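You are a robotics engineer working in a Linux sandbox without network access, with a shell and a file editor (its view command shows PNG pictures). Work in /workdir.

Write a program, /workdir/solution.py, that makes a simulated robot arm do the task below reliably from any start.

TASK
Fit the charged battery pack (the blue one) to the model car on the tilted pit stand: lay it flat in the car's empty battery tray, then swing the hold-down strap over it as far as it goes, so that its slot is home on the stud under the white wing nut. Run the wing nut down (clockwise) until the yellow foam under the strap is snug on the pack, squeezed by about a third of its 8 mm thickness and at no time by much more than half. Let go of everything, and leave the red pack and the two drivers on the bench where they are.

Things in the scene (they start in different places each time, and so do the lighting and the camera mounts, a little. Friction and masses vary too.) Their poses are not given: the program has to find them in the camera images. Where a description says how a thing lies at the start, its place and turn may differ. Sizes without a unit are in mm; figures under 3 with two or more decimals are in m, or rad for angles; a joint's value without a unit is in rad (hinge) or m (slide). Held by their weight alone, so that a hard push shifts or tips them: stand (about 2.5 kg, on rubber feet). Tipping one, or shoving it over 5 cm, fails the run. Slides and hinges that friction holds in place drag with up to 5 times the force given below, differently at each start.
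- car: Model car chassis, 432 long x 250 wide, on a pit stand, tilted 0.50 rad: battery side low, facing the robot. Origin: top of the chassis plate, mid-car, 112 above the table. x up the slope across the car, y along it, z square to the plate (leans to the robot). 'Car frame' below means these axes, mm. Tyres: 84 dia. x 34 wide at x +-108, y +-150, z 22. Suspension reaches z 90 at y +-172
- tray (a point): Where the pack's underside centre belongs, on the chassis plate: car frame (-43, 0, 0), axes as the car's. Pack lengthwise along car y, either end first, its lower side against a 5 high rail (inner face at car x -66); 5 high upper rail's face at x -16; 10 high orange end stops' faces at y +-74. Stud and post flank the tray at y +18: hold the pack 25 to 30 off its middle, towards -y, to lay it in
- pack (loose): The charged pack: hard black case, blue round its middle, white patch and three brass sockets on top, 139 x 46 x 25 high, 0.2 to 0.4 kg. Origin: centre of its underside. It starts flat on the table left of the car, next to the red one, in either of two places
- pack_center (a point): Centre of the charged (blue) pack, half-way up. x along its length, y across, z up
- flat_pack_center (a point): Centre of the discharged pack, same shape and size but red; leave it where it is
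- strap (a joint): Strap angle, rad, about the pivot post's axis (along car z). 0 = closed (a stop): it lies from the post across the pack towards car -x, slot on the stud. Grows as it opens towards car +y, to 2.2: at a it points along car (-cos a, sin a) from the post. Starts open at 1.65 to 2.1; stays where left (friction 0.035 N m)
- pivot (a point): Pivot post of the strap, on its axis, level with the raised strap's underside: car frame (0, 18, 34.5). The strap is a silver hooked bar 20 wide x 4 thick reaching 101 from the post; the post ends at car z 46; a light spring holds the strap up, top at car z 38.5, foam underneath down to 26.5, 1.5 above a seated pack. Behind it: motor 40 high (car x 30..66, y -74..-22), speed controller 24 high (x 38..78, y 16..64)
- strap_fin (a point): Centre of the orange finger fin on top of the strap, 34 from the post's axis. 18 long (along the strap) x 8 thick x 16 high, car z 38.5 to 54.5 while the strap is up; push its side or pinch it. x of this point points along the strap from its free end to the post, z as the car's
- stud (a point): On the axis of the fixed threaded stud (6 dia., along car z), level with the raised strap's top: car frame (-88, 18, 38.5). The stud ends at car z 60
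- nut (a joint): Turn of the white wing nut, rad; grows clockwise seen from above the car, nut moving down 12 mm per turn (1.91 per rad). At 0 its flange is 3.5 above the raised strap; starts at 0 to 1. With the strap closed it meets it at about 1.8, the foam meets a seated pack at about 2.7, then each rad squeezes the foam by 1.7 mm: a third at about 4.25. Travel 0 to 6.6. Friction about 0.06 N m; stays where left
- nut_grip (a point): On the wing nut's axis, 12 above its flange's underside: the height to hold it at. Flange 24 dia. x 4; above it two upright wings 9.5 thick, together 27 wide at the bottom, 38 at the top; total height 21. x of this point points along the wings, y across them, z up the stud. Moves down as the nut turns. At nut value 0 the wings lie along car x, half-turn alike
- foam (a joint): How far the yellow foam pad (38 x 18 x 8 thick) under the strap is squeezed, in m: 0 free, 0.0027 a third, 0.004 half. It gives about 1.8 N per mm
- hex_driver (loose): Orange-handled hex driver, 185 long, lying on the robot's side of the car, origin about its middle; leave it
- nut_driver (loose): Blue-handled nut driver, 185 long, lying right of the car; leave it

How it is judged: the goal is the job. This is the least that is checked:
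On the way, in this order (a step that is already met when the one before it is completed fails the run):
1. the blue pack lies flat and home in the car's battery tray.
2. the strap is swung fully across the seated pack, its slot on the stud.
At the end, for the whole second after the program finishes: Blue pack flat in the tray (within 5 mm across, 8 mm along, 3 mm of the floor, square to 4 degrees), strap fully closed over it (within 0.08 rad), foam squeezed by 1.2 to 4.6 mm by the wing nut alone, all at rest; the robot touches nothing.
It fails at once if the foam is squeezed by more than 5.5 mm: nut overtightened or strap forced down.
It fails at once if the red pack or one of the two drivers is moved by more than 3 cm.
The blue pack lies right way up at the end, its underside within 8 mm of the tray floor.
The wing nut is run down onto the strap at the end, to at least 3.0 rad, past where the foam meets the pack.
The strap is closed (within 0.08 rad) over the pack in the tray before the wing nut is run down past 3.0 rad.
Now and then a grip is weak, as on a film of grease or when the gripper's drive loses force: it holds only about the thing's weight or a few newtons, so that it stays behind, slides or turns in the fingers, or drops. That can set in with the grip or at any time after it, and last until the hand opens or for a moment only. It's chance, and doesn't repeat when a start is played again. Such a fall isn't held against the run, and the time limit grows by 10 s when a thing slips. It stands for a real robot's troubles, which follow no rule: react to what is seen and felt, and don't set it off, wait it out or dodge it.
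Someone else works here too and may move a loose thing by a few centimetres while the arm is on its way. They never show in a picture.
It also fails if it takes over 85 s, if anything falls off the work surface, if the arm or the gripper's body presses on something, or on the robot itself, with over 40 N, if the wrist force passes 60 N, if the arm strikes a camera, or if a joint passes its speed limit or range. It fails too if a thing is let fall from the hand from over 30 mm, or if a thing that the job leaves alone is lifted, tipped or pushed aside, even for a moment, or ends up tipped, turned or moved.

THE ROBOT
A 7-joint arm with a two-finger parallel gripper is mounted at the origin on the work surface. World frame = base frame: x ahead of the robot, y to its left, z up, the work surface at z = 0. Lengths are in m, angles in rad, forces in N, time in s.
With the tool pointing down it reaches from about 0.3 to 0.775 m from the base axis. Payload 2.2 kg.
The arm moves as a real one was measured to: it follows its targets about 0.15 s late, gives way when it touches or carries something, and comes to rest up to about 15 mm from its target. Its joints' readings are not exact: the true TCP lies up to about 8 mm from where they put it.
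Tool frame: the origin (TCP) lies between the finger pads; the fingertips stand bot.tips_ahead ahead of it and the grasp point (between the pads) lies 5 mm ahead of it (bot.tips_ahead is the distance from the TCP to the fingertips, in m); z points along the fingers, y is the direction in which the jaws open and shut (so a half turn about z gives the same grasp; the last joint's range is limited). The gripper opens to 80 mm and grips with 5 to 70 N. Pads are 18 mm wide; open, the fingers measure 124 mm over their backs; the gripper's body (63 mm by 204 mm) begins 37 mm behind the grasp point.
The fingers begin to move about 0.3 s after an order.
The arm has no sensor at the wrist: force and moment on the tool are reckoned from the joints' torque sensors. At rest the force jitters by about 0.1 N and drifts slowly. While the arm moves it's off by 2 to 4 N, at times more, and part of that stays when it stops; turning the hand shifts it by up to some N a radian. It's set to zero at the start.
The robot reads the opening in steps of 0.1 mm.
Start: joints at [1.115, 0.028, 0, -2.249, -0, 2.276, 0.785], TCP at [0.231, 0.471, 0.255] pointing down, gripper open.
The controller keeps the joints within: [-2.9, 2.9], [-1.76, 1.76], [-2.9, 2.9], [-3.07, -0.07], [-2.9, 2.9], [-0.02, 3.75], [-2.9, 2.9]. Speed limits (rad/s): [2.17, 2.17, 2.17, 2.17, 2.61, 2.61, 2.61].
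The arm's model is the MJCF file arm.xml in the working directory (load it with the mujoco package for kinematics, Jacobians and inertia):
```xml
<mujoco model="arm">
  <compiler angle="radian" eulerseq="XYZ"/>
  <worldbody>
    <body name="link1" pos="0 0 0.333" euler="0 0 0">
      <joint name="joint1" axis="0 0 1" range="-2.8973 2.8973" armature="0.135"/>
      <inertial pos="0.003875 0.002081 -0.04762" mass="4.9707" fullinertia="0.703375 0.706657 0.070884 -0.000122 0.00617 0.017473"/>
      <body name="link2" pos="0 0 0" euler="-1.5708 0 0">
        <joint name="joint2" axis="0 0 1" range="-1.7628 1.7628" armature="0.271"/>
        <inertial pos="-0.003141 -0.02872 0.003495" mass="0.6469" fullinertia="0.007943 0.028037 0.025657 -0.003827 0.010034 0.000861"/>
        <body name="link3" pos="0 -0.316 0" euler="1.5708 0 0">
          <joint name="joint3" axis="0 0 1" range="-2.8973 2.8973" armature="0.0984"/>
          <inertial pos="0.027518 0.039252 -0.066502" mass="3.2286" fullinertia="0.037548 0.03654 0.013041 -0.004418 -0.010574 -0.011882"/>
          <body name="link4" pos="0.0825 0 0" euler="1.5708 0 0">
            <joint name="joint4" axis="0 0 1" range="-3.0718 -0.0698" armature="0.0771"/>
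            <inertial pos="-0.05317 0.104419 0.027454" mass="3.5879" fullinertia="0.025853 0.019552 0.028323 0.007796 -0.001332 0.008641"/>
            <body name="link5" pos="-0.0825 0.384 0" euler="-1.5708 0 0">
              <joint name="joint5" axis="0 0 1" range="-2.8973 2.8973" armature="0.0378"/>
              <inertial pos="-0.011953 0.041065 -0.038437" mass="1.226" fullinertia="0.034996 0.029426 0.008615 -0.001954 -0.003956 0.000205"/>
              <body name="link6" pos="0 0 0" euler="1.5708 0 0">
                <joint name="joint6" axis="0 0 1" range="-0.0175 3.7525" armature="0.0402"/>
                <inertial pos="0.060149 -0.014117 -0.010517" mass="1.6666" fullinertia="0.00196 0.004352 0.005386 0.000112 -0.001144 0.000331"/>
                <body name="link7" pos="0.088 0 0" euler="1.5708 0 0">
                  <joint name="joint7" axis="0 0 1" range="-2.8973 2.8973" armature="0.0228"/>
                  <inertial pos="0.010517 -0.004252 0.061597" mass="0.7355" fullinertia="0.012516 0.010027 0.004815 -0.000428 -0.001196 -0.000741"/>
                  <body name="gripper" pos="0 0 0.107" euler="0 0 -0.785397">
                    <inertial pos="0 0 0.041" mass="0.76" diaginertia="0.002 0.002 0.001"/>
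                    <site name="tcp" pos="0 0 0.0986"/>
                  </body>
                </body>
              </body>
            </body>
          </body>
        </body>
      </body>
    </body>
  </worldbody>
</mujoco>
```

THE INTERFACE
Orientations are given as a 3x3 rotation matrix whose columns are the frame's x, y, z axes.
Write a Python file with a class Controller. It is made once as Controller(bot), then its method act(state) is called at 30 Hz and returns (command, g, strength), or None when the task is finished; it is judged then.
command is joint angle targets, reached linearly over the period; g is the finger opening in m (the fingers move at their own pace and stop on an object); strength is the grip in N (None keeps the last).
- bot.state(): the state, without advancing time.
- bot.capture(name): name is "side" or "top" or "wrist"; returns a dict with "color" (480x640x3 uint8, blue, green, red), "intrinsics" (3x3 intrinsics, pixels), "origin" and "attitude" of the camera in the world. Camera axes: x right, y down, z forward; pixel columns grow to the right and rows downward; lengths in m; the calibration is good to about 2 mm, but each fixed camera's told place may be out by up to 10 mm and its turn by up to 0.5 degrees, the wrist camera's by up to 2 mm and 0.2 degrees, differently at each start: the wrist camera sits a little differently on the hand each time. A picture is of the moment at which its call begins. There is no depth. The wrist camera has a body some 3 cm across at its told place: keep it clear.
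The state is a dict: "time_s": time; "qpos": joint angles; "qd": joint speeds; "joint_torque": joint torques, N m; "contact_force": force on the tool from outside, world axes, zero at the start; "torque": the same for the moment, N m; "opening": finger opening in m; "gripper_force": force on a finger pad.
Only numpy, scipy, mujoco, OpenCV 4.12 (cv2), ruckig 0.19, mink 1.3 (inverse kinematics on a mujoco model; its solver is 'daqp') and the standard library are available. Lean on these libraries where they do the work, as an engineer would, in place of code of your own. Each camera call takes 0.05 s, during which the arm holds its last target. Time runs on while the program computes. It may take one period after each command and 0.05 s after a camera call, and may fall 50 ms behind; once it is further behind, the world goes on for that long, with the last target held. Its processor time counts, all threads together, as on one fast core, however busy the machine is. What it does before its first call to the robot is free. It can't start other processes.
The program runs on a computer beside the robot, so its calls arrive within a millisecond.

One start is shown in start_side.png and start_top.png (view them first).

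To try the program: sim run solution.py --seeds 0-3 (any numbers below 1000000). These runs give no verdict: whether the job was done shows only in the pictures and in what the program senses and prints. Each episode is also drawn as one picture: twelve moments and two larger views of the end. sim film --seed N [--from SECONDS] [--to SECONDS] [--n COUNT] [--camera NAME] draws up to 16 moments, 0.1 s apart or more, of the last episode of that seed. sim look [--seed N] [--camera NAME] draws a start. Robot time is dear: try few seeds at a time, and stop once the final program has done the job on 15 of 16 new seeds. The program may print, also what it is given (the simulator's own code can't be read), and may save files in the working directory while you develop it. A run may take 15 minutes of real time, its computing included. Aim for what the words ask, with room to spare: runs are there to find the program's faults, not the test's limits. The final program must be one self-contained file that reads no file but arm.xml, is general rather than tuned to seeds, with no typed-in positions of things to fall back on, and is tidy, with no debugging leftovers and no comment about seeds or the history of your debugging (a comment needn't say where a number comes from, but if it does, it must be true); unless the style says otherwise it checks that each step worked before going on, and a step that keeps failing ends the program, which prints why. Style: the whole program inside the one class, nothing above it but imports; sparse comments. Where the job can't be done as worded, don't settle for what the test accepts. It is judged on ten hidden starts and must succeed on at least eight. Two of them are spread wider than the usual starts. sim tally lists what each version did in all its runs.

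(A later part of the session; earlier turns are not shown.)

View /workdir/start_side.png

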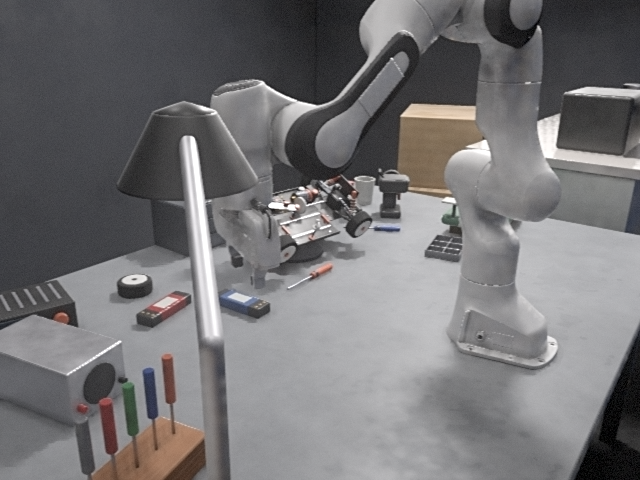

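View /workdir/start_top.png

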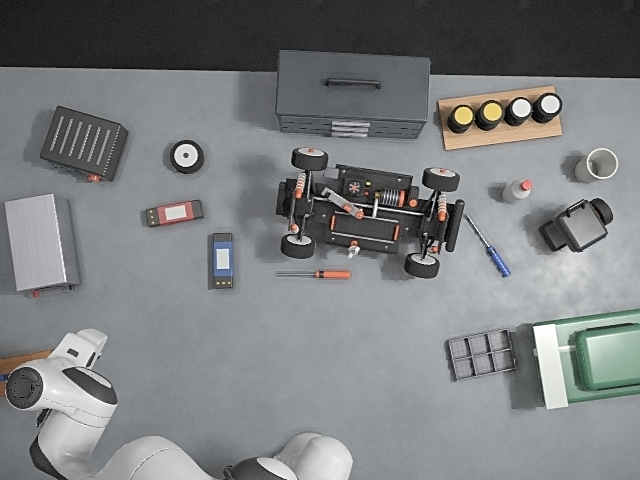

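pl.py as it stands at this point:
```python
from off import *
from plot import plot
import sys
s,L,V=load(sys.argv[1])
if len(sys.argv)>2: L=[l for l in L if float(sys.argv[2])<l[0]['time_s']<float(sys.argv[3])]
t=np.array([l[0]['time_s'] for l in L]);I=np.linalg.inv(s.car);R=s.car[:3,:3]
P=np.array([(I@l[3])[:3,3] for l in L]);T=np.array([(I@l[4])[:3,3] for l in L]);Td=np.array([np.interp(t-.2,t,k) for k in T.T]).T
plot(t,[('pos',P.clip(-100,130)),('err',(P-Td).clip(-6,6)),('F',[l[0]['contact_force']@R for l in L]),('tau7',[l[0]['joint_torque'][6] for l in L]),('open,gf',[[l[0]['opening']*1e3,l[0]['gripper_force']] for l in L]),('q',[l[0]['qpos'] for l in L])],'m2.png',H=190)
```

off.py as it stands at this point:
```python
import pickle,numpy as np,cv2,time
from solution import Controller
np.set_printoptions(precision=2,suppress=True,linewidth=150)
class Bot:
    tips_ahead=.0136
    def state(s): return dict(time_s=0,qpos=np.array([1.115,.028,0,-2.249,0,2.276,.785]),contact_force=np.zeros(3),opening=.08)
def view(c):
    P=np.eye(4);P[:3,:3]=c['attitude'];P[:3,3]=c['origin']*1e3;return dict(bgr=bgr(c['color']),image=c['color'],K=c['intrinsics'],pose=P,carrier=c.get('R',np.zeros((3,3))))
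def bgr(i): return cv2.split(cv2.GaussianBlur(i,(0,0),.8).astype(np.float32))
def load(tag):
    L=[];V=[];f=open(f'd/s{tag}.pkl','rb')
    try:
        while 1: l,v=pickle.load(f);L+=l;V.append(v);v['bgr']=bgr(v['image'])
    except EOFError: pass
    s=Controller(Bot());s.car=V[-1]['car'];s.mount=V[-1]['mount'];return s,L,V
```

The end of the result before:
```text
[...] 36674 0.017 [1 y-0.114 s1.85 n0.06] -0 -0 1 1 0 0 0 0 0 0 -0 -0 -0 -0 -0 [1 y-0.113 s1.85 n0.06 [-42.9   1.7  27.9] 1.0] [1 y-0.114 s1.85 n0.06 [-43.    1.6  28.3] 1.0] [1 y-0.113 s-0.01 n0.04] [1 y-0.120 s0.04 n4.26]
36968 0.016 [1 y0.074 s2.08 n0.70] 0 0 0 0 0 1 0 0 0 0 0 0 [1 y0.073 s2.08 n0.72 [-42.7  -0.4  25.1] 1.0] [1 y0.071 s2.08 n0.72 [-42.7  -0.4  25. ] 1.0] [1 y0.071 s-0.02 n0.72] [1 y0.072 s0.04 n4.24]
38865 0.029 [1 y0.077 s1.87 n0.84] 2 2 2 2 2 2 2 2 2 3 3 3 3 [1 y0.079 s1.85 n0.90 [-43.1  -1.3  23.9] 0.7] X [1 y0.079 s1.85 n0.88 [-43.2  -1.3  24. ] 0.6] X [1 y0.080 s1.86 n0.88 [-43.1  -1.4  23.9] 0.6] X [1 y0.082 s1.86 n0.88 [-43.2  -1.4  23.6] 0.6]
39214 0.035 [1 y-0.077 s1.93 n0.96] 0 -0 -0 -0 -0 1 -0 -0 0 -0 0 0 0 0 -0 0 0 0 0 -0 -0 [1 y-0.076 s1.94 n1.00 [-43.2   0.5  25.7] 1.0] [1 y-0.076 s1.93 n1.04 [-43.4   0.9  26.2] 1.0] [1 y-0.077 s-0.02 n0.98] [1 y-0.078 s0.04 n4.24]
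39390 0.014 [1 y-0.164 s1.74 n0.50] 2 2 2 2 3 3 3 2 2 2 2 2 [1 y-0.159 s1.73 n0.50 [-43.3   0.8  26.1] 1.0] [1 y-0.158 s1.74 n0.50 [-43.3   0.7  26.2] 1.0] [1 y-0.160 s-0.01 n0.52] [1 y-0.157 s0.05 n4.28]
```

```bash
cd /workdir; python pl.py 36157 3 14; sim film --seed 11 --from 3.5 --to 12 --n 16 --camera top
```

View /workdir/pics/part_5_11.png

View /workdir/m2.png

```text
picture: /workdir/pics/part_5_11.png
```

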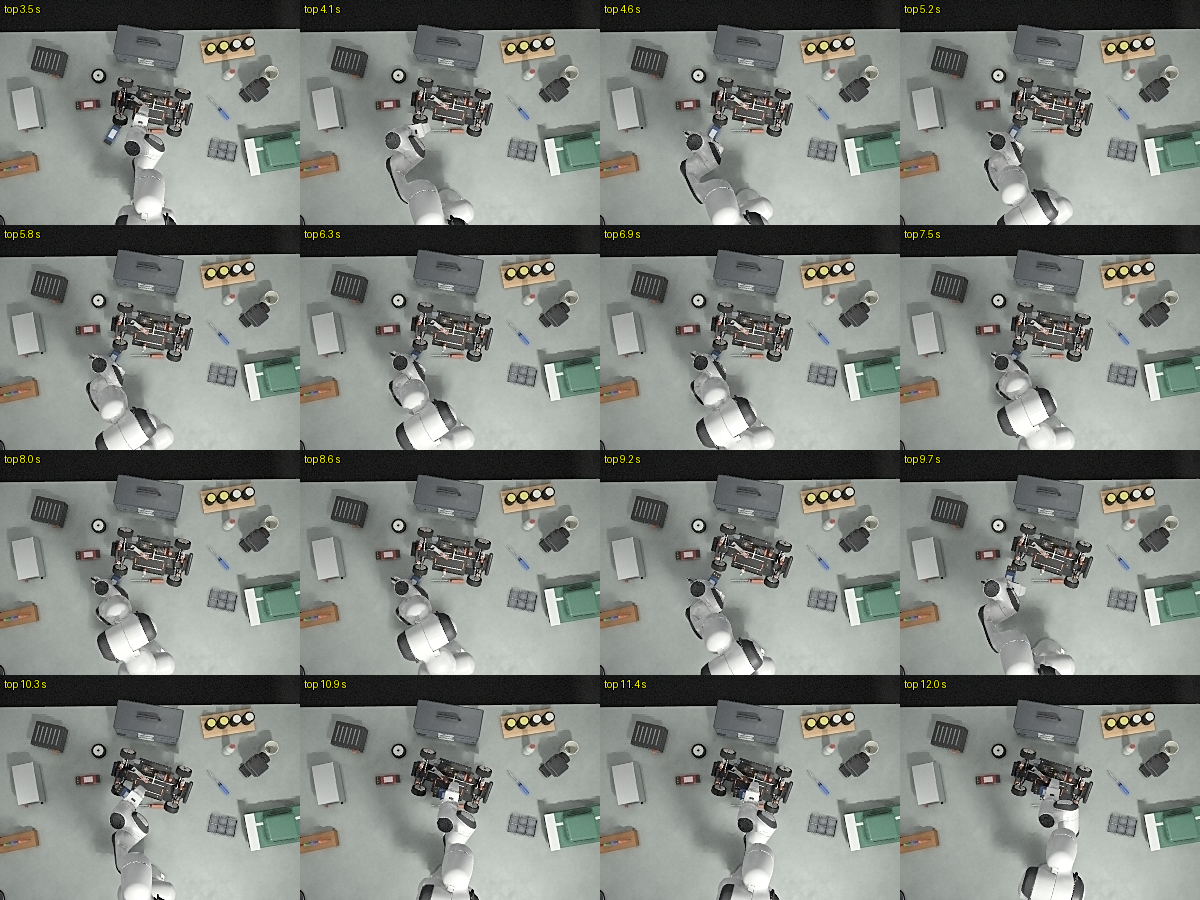

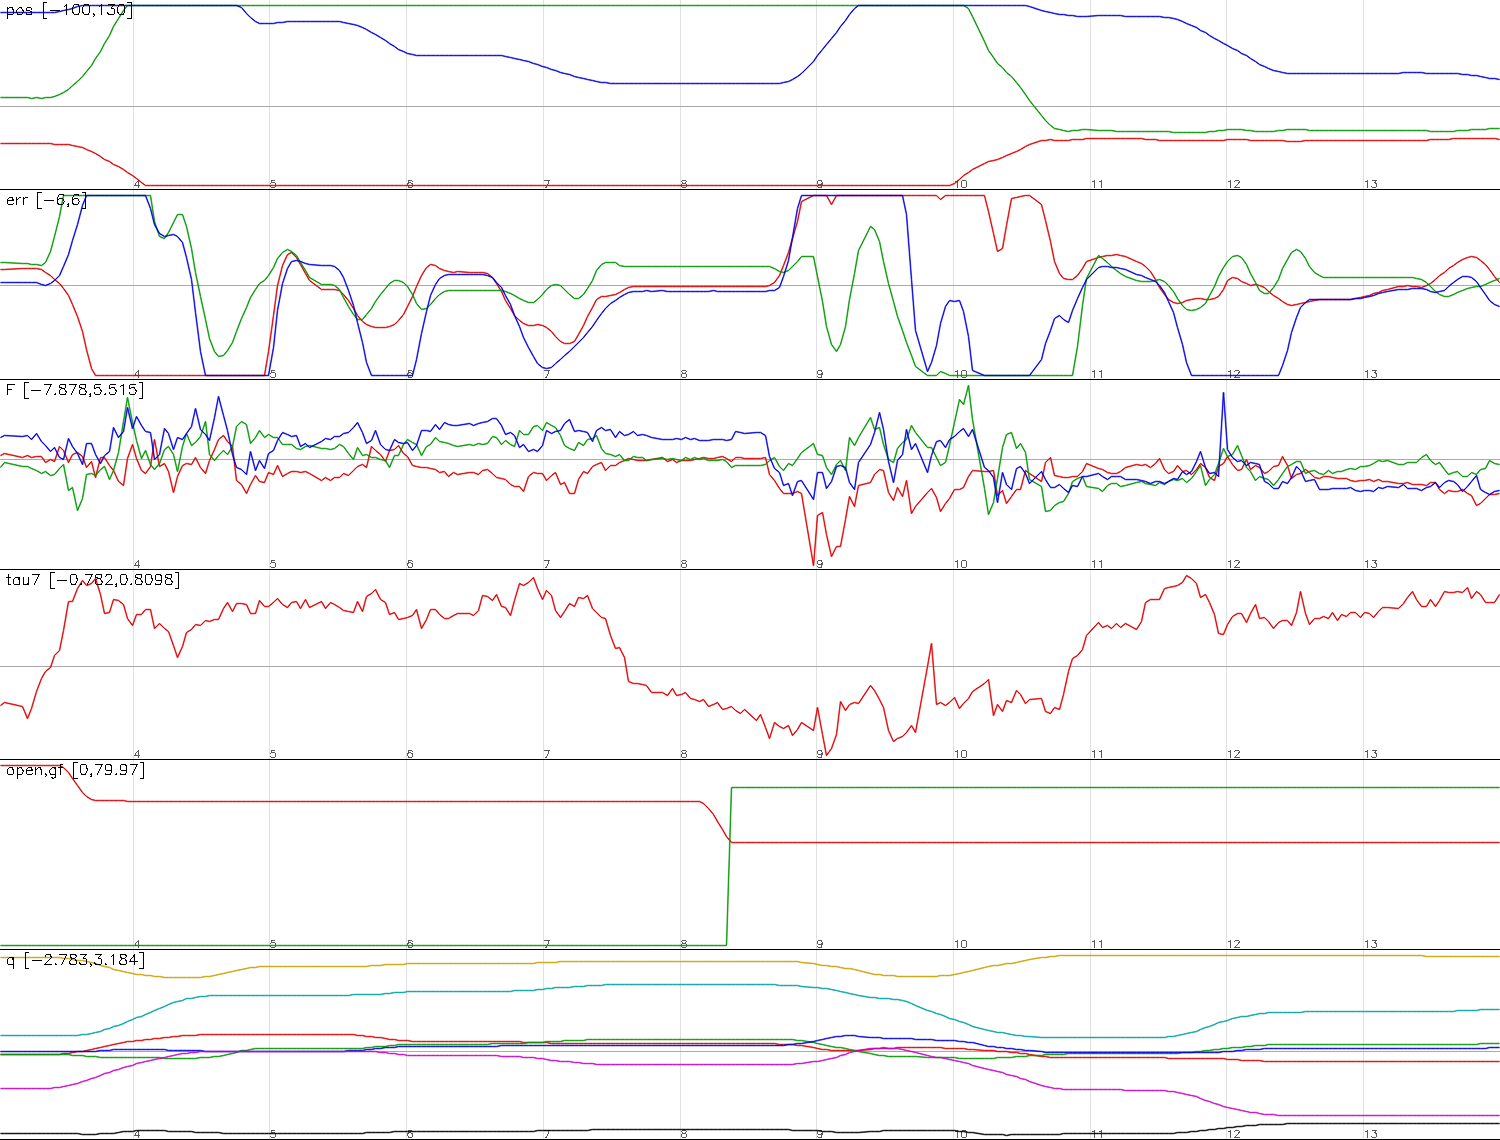

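```bash
cd /workdir; mkdir -p looks; time (for s in $(seq 11 90); do f=$(sim look --seed $s --camera top | awk '{print $2}'); mv $f looks/$s.png; done); cat > t10.py <<'E'
from off import *
c=pickle.load(open('d/p_top.pkl','rb'));R=[]
def cl(P,h): return np.linalg.norm(np.maximum(abs(P[:,:2])-h,0),axis=1).min()+min(0,(abs(P[:,:2])-h).max(1).min())
for k in range(11,91):
    c['color']=cv2.imread(f'looks/{k}.png');v=view(c);s=Controller(Bot())
    try: s.car=s.find_car(v)
    except RuntimeError as e: print(k,e);continue
    p,r=s.spot_pack(v,s.blue(v)),s.spot_pack(v,s.red(v))
    if p is None or r is None: print(k,'pack',p is None,r is None);continue
    G=np.linalg.inv(s.levelled(s.car));car=lambda T,P:min(cl(s.apply(G@T,P),h) for h in ((141,192),(85,218)))
    hand=[[x,y,0] for x in (-28,28) for y in np.linspace(-102,102,9)]+[[95,0,0]];box=[[x,y,0] for x in np.linspace(-70,70,7) for y in (-23,23)]
    g=[s.grasp_on(p@s.pose(yaw=t)) for t in (0,np.pi)]
    R.append([k,*s.car[:2,3],s.heading(s.car),*p[:2,3],car(p,box),max(car(x,hand) for x in g),cl(s.apply(np.linalg.inv(r)@p,box),(70,23))])
R=np.array(R);print(R.min(0),R.max(0),sep='\n');print(R[(R[:,6]<35)|(R[:,7]<35)|(R[:,8]<20)])
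E
python t10.py
```

```text
12 pack True False
13 pack False True
15 pack True False
17 pack True False
18 the car is not in sight
19 pack True False
25 pack True False
32 pack False True
34 pack True False
35 the car is not in sight
39 pack True False
42 pack True False
58 pack True False
71 pack True True
72 pack True False
74 pack True False
77 pack True False
86 pack True False
90 the car is not in sight
[  11.    514.42 -387.26   -0.22  360.21  147.43  -27.31  -55.88   27.75]
[ 89.   868.51  55.86   0.18 687.65 436.64 461.81 476.62 163.27]
[[  11.    526.93  -42.32   -0.2   381.84  168.28  -15.96   -9.09  108.67]
 [  14.    631.15 -105.7     0.08  679.53  219.6    30.65   43.9   126.87]
 [  30.    553.27 -101.27    0.03  538.42  216.94   34.83   27.43   53.66]
 [  33.    637.05  -10.9    -0.15  462.96  220.25   -5.24   13.44   32.04]
 [  37.    545.72    2.64    0.05  432.97  311.92   24.36   37.54   38.05]
 [  41.    631.33  -87.66    0.08  568.9   213.23   37.22   -4.69   41.21]
 [  46.    662.14  -26.84   -0.02  628.68  288.48   61.69   -4.27   65.83]
 [  48.    589.33 -115.23    0.03  659.3   147.43   -9.1     2.42  128.21]
 [  49.    531.22  -51.63    0.03  627.2   265.36   29.52   43.72  115.48]
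 [  57.    619.5   -45.94   -0.1   505.28  245.85   15.96   19.62   30.89]
 [  59.    638.39   21.57   -0.1   619.58  294.37  -21.77  -14.81  140.5 ]
 [  64.    665.75  -27.84   -0.07  661.66  234.73  -26.94  -12.05   79.43]
 [  65.    700.66    1.76   -0.17  547.97  157.53  -27.31  -40.27   44.69]
 [  66.    597.95  -71.32   -0.02  492.7   206.67   -0.6    19.67   34.71]
 [  70.    613.98  -81.84    0.13  687.65  264.45   94.45   30.6   123.12]
 [  76.    671.88  -97.71    0.05  666.3   192.8    -1.24    8.32  153.67]
 [  83.    655.22  -69.32   -0.12  490.35  196.75   51.68   -1.23   31.79]
 [  84.    604.78  -55.26    0.1   575.74  206.68   15.78  -55.88   40.6 ]]

real	2m48.401s
user	0m2.427s
sys	0m0.674s
```

```bash
cd /workdir; cat > t11.py <<'E'
from off import *
c=pickle.load(open('d/p_top.pkl','rb'))
for fn,ks in (('m.png',(12,13,15,17,18,19,25,34,35,71,72,90)),('m2.png',(33,41,46,48,57,59,64,65,66,76,83,84))):
  I=[]
  for k in ks:
    c['color']=cv2.imread(f'looks/{k}.png');v=view(c);s=Controller(Bot());im=c['color'].copy()
    if fn=='m.png': im[s.blue(v)>0]=(255,255,0);im[s.orange(v)>0]=(0,255,0);im[s.red(v)>0]=(255,0,255)
    im=cv2.resize(im[90:360,100:500],None,fx=1.3,fy=1.3);cv2.putText(im,str(k),(3,20),0,.7,(0,255,255),2);I.append(im)
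  cv2.imwrite(fn,np.vstack([np.hstack(I[k:k+3]) for k in range(0,12,3)]))
E
python t11.py
```

View /workdir/m.png

View /workdir/m2.png

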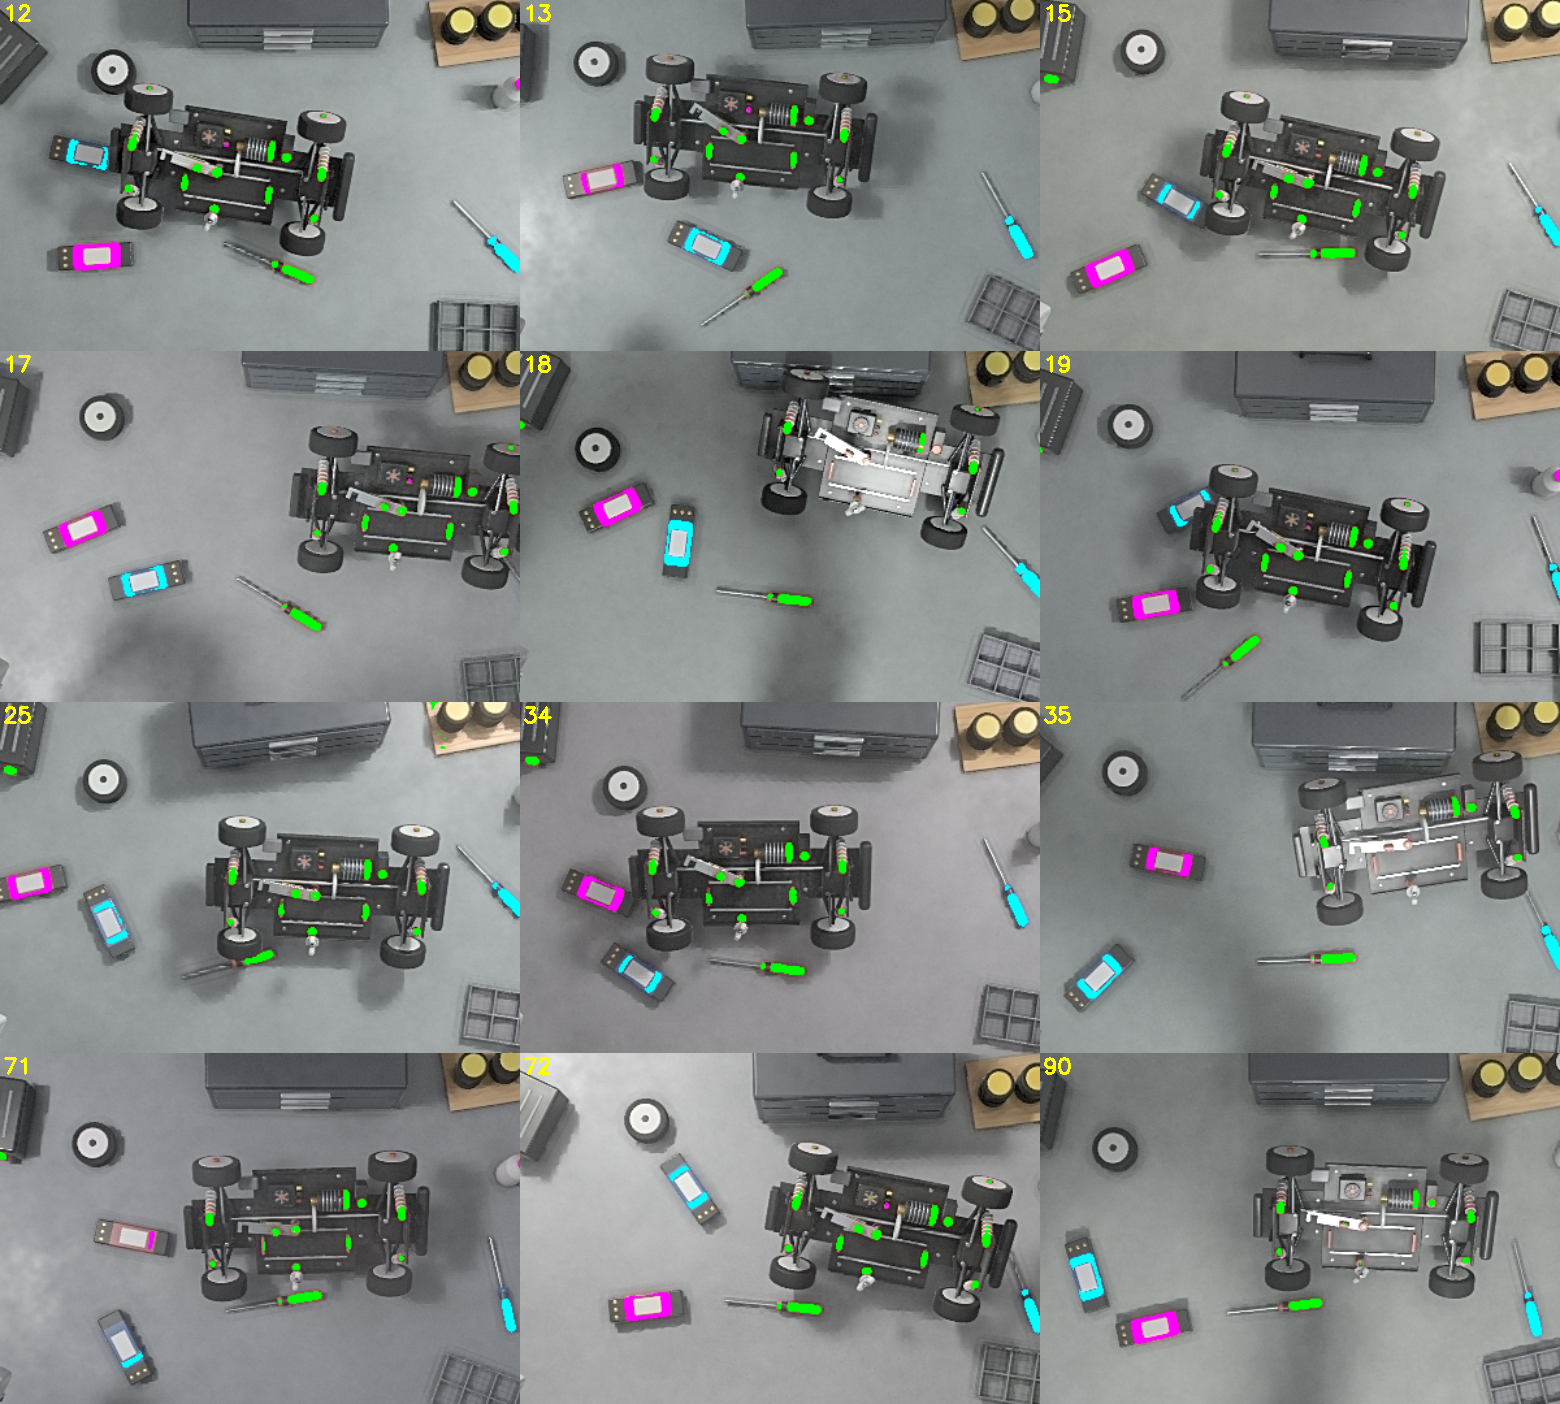

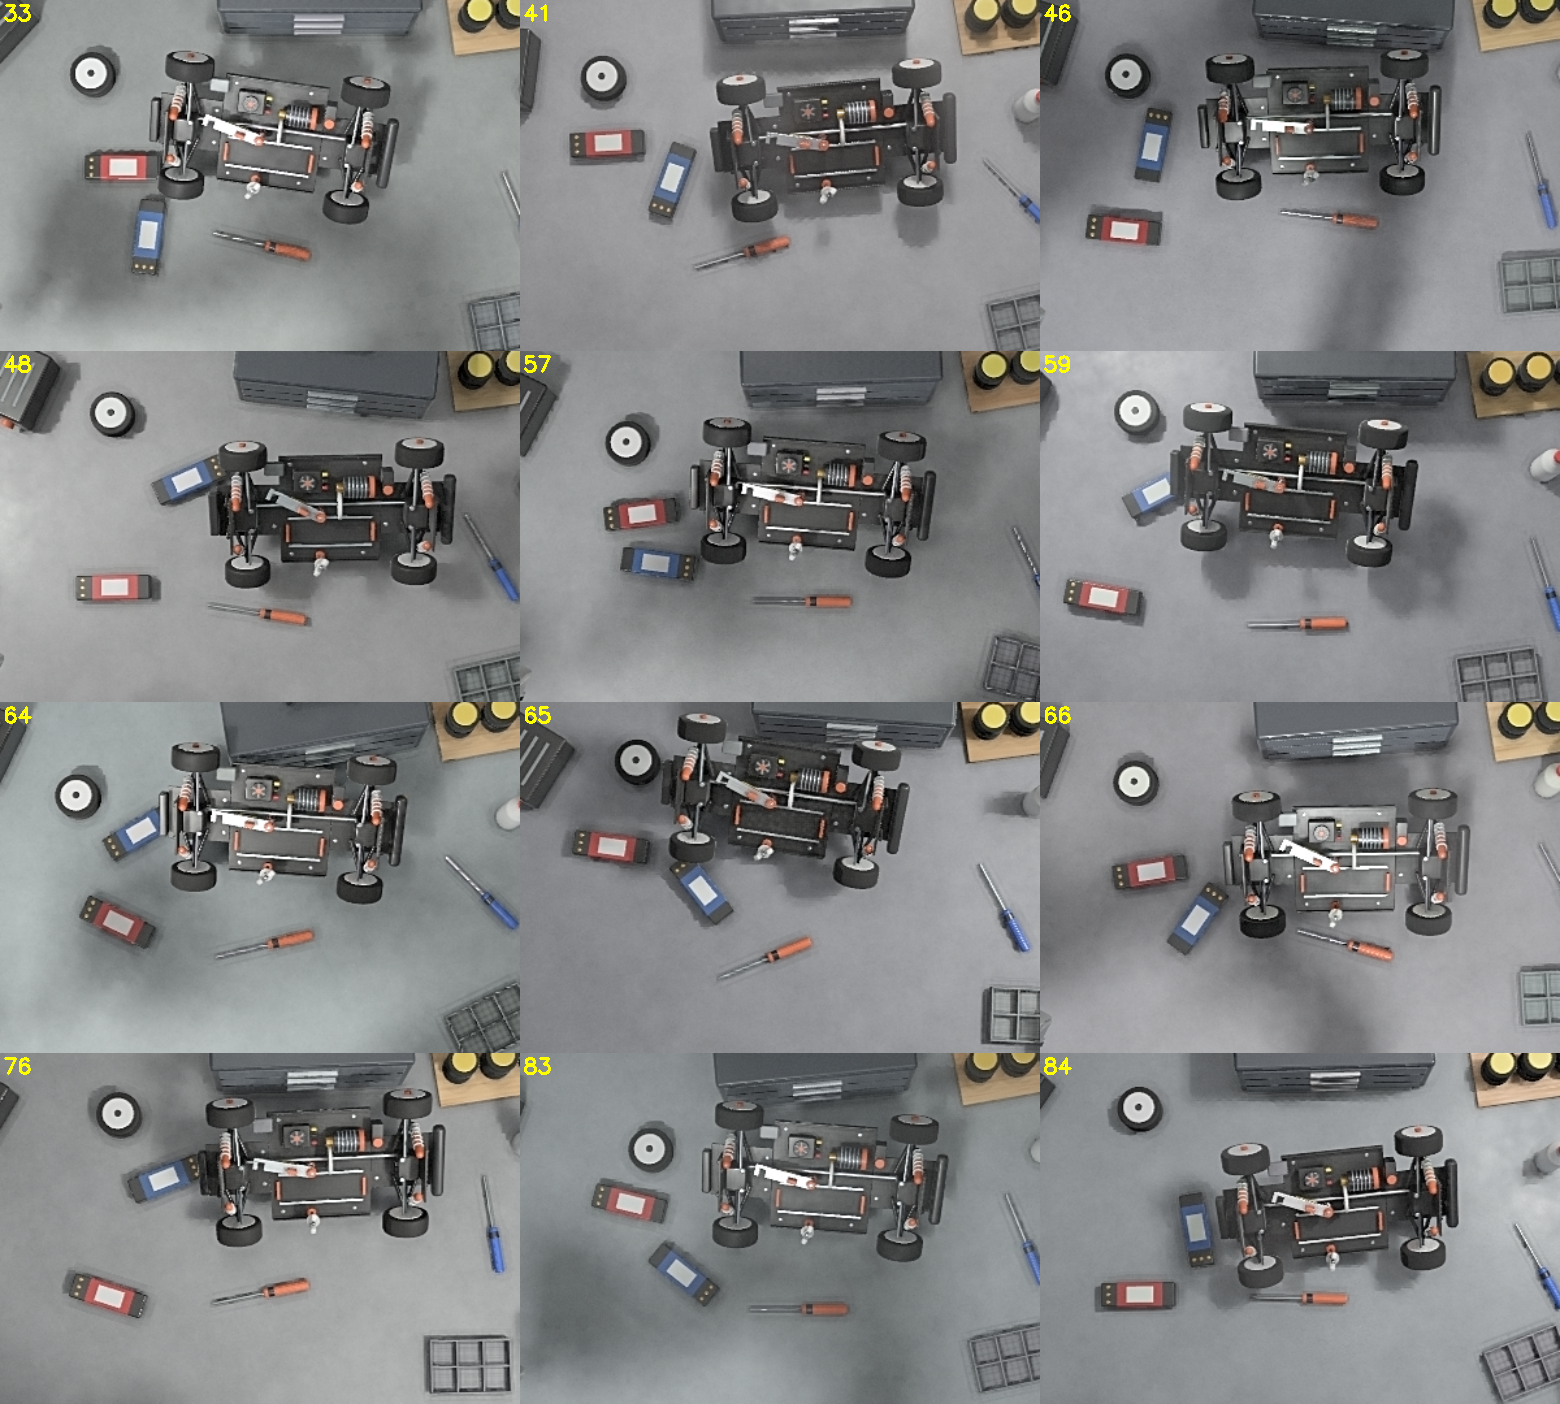

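```bash
cd /workdir; cat solution.py tail.txt > exp.py; cat >> exp.py <<'E'
    def job(s):
        top=s.look('top');s.car=s.find_car(top);p=s.spot_pack(top,s.blue(top));s.stance=s.home;g=s.choose_grasp(p,None);s.stance=s.bench_stance(g);s.jaws=14
        yield from s.move([s.pose(z=200)@g,s.pose(z=70)@g],450);yield from s.settle(1.5)
        for depth in (4,9,18):
            p=s.levelled(s.find_pack(s.look()));h=lambda y,z:p@s.down(0,y,25+s.tips+z,0);d=40*(1 if depth!=9 else -1)
            yield from s.move([h(0,8)],120);yield from s.settle(1);F0=np.mean(s.forces,0);s.relax()
            yield from s.move([h(0,-depth)],30);yield from s.wait(.3);F=[]
            yield from s.move([h(d,-depth)],40,lambda:F.append((np.mean(s.forces,0)-F0)@p[:3,:3]));yield from s.wait(.3);m=(np.linalg.inv(p)@s.tool)[:3,3];s.stiffen()
            yield from s.move([s.pose(z=50)@s.target],120);yield from s.settle(2);q=s.find_pack(s.look())
            print(depth,'hand',m,'pack',(np.linalg.inv(p)@q)[:2,3],round(s.heading(np.linalg.inv(p)@q),2),'F',F[0],np.mean(F[-16:-6],0))
E
sim run exp.py --seeds 0-1;sim run exp.py --seeds 5-6
```

```text
seed 0: ran (20.57 s)
  peaks (forces smoothed over 0.04 s; joint_speed as a share of its limit): {'wrist_N': 15.86, 'joint_speed': 0.56}
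  printed:
    tag 37716
    4 hand [ 2.35 38.24 37.18] pack [ 1.43 36.72] 0.07 F [-1.87  1.04  3.36] [-0.92 -0.77  3.05]
    9 hand [  1.86 -38.11  36.95] pack [  3.54 -37.77] -0.0 F [-2.89 -0.24  7.08] [-0.77  2.02  3.02]
    18 hand [ 4.1  35.43 36.78] pack [ 6.  35.8] -0.01 F [-4.02 -1.69 14.82] [-0.   -5.94 12.81]
seed 1: ran (21.08 s, 0.05 s of it while the program computed)
  peaks (forces smoothed over 0.04 s; joint_speed as a share of its limit): {'wrist_N': 17.51, 'joint_speed': 0.46}
  printed:
    tag 35471
    4 hand [ 5.64 34.77 39.13] pack [ 6.96 34.54] -0.01 F [-0.02  1.07  3.25] [-0.86 -2.41  6.78]
    9 hand [  3.4  -39.26  39.24] pack [  5.14 -40.16] 0.02 F [-1.24  0.57  8.68] [-0.38  0.38  6.55]
    18 hand [ 6.67 30.25 38.52] pack [ 8.49 28.65] -0.0 F [-4.26  1.62 15.17] [ 0.65 -4.49 17.22]
seed 0 drawn, picture: /workdir/pics/film_20_0.png
seed 1 drawn, picture: /workdir/pics/film_20_1.png
2 run
seed 5: ran (21.83 s)
  peaks (forces smoothed over 0.04 s; joint_speed as a share of its limit): {'wrist_N': 17.69, 'joint_speed': 0.42}
  printed:
    tag 36674
    4 hand [ 2.32 34.44 38.29] pack [ 4.68 32.57] 0.0 F [ 0.07 -0.92  5.85] [ 2.07 -2.51  7.56]
    9 hand [  4.08 -38.5   38.51] pack [  5.71 -39.35] 0.02 F [-0.31  1.24  5.53] [-0.18  2.67  5.09]
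    18 hand [ 6.1  30.21 38.01] pack [ 8.01 28.61] -0.0 F [-2.84  0.29 16.02] [ 0.27 -4.9  17.44]
seed 6: ran (1.4 s)
  peaks (forces smoothed over 0.04 s; joint_speed as a share of its limit): {'wrist_N': 0.05, 'joint_speed': 0.0}
  printed:
    tag 39214
      0.0 s  giving up: the car is not in sight
seed 5 drawn, picture: /workdir/pics/film_22_5.png
2 run
```

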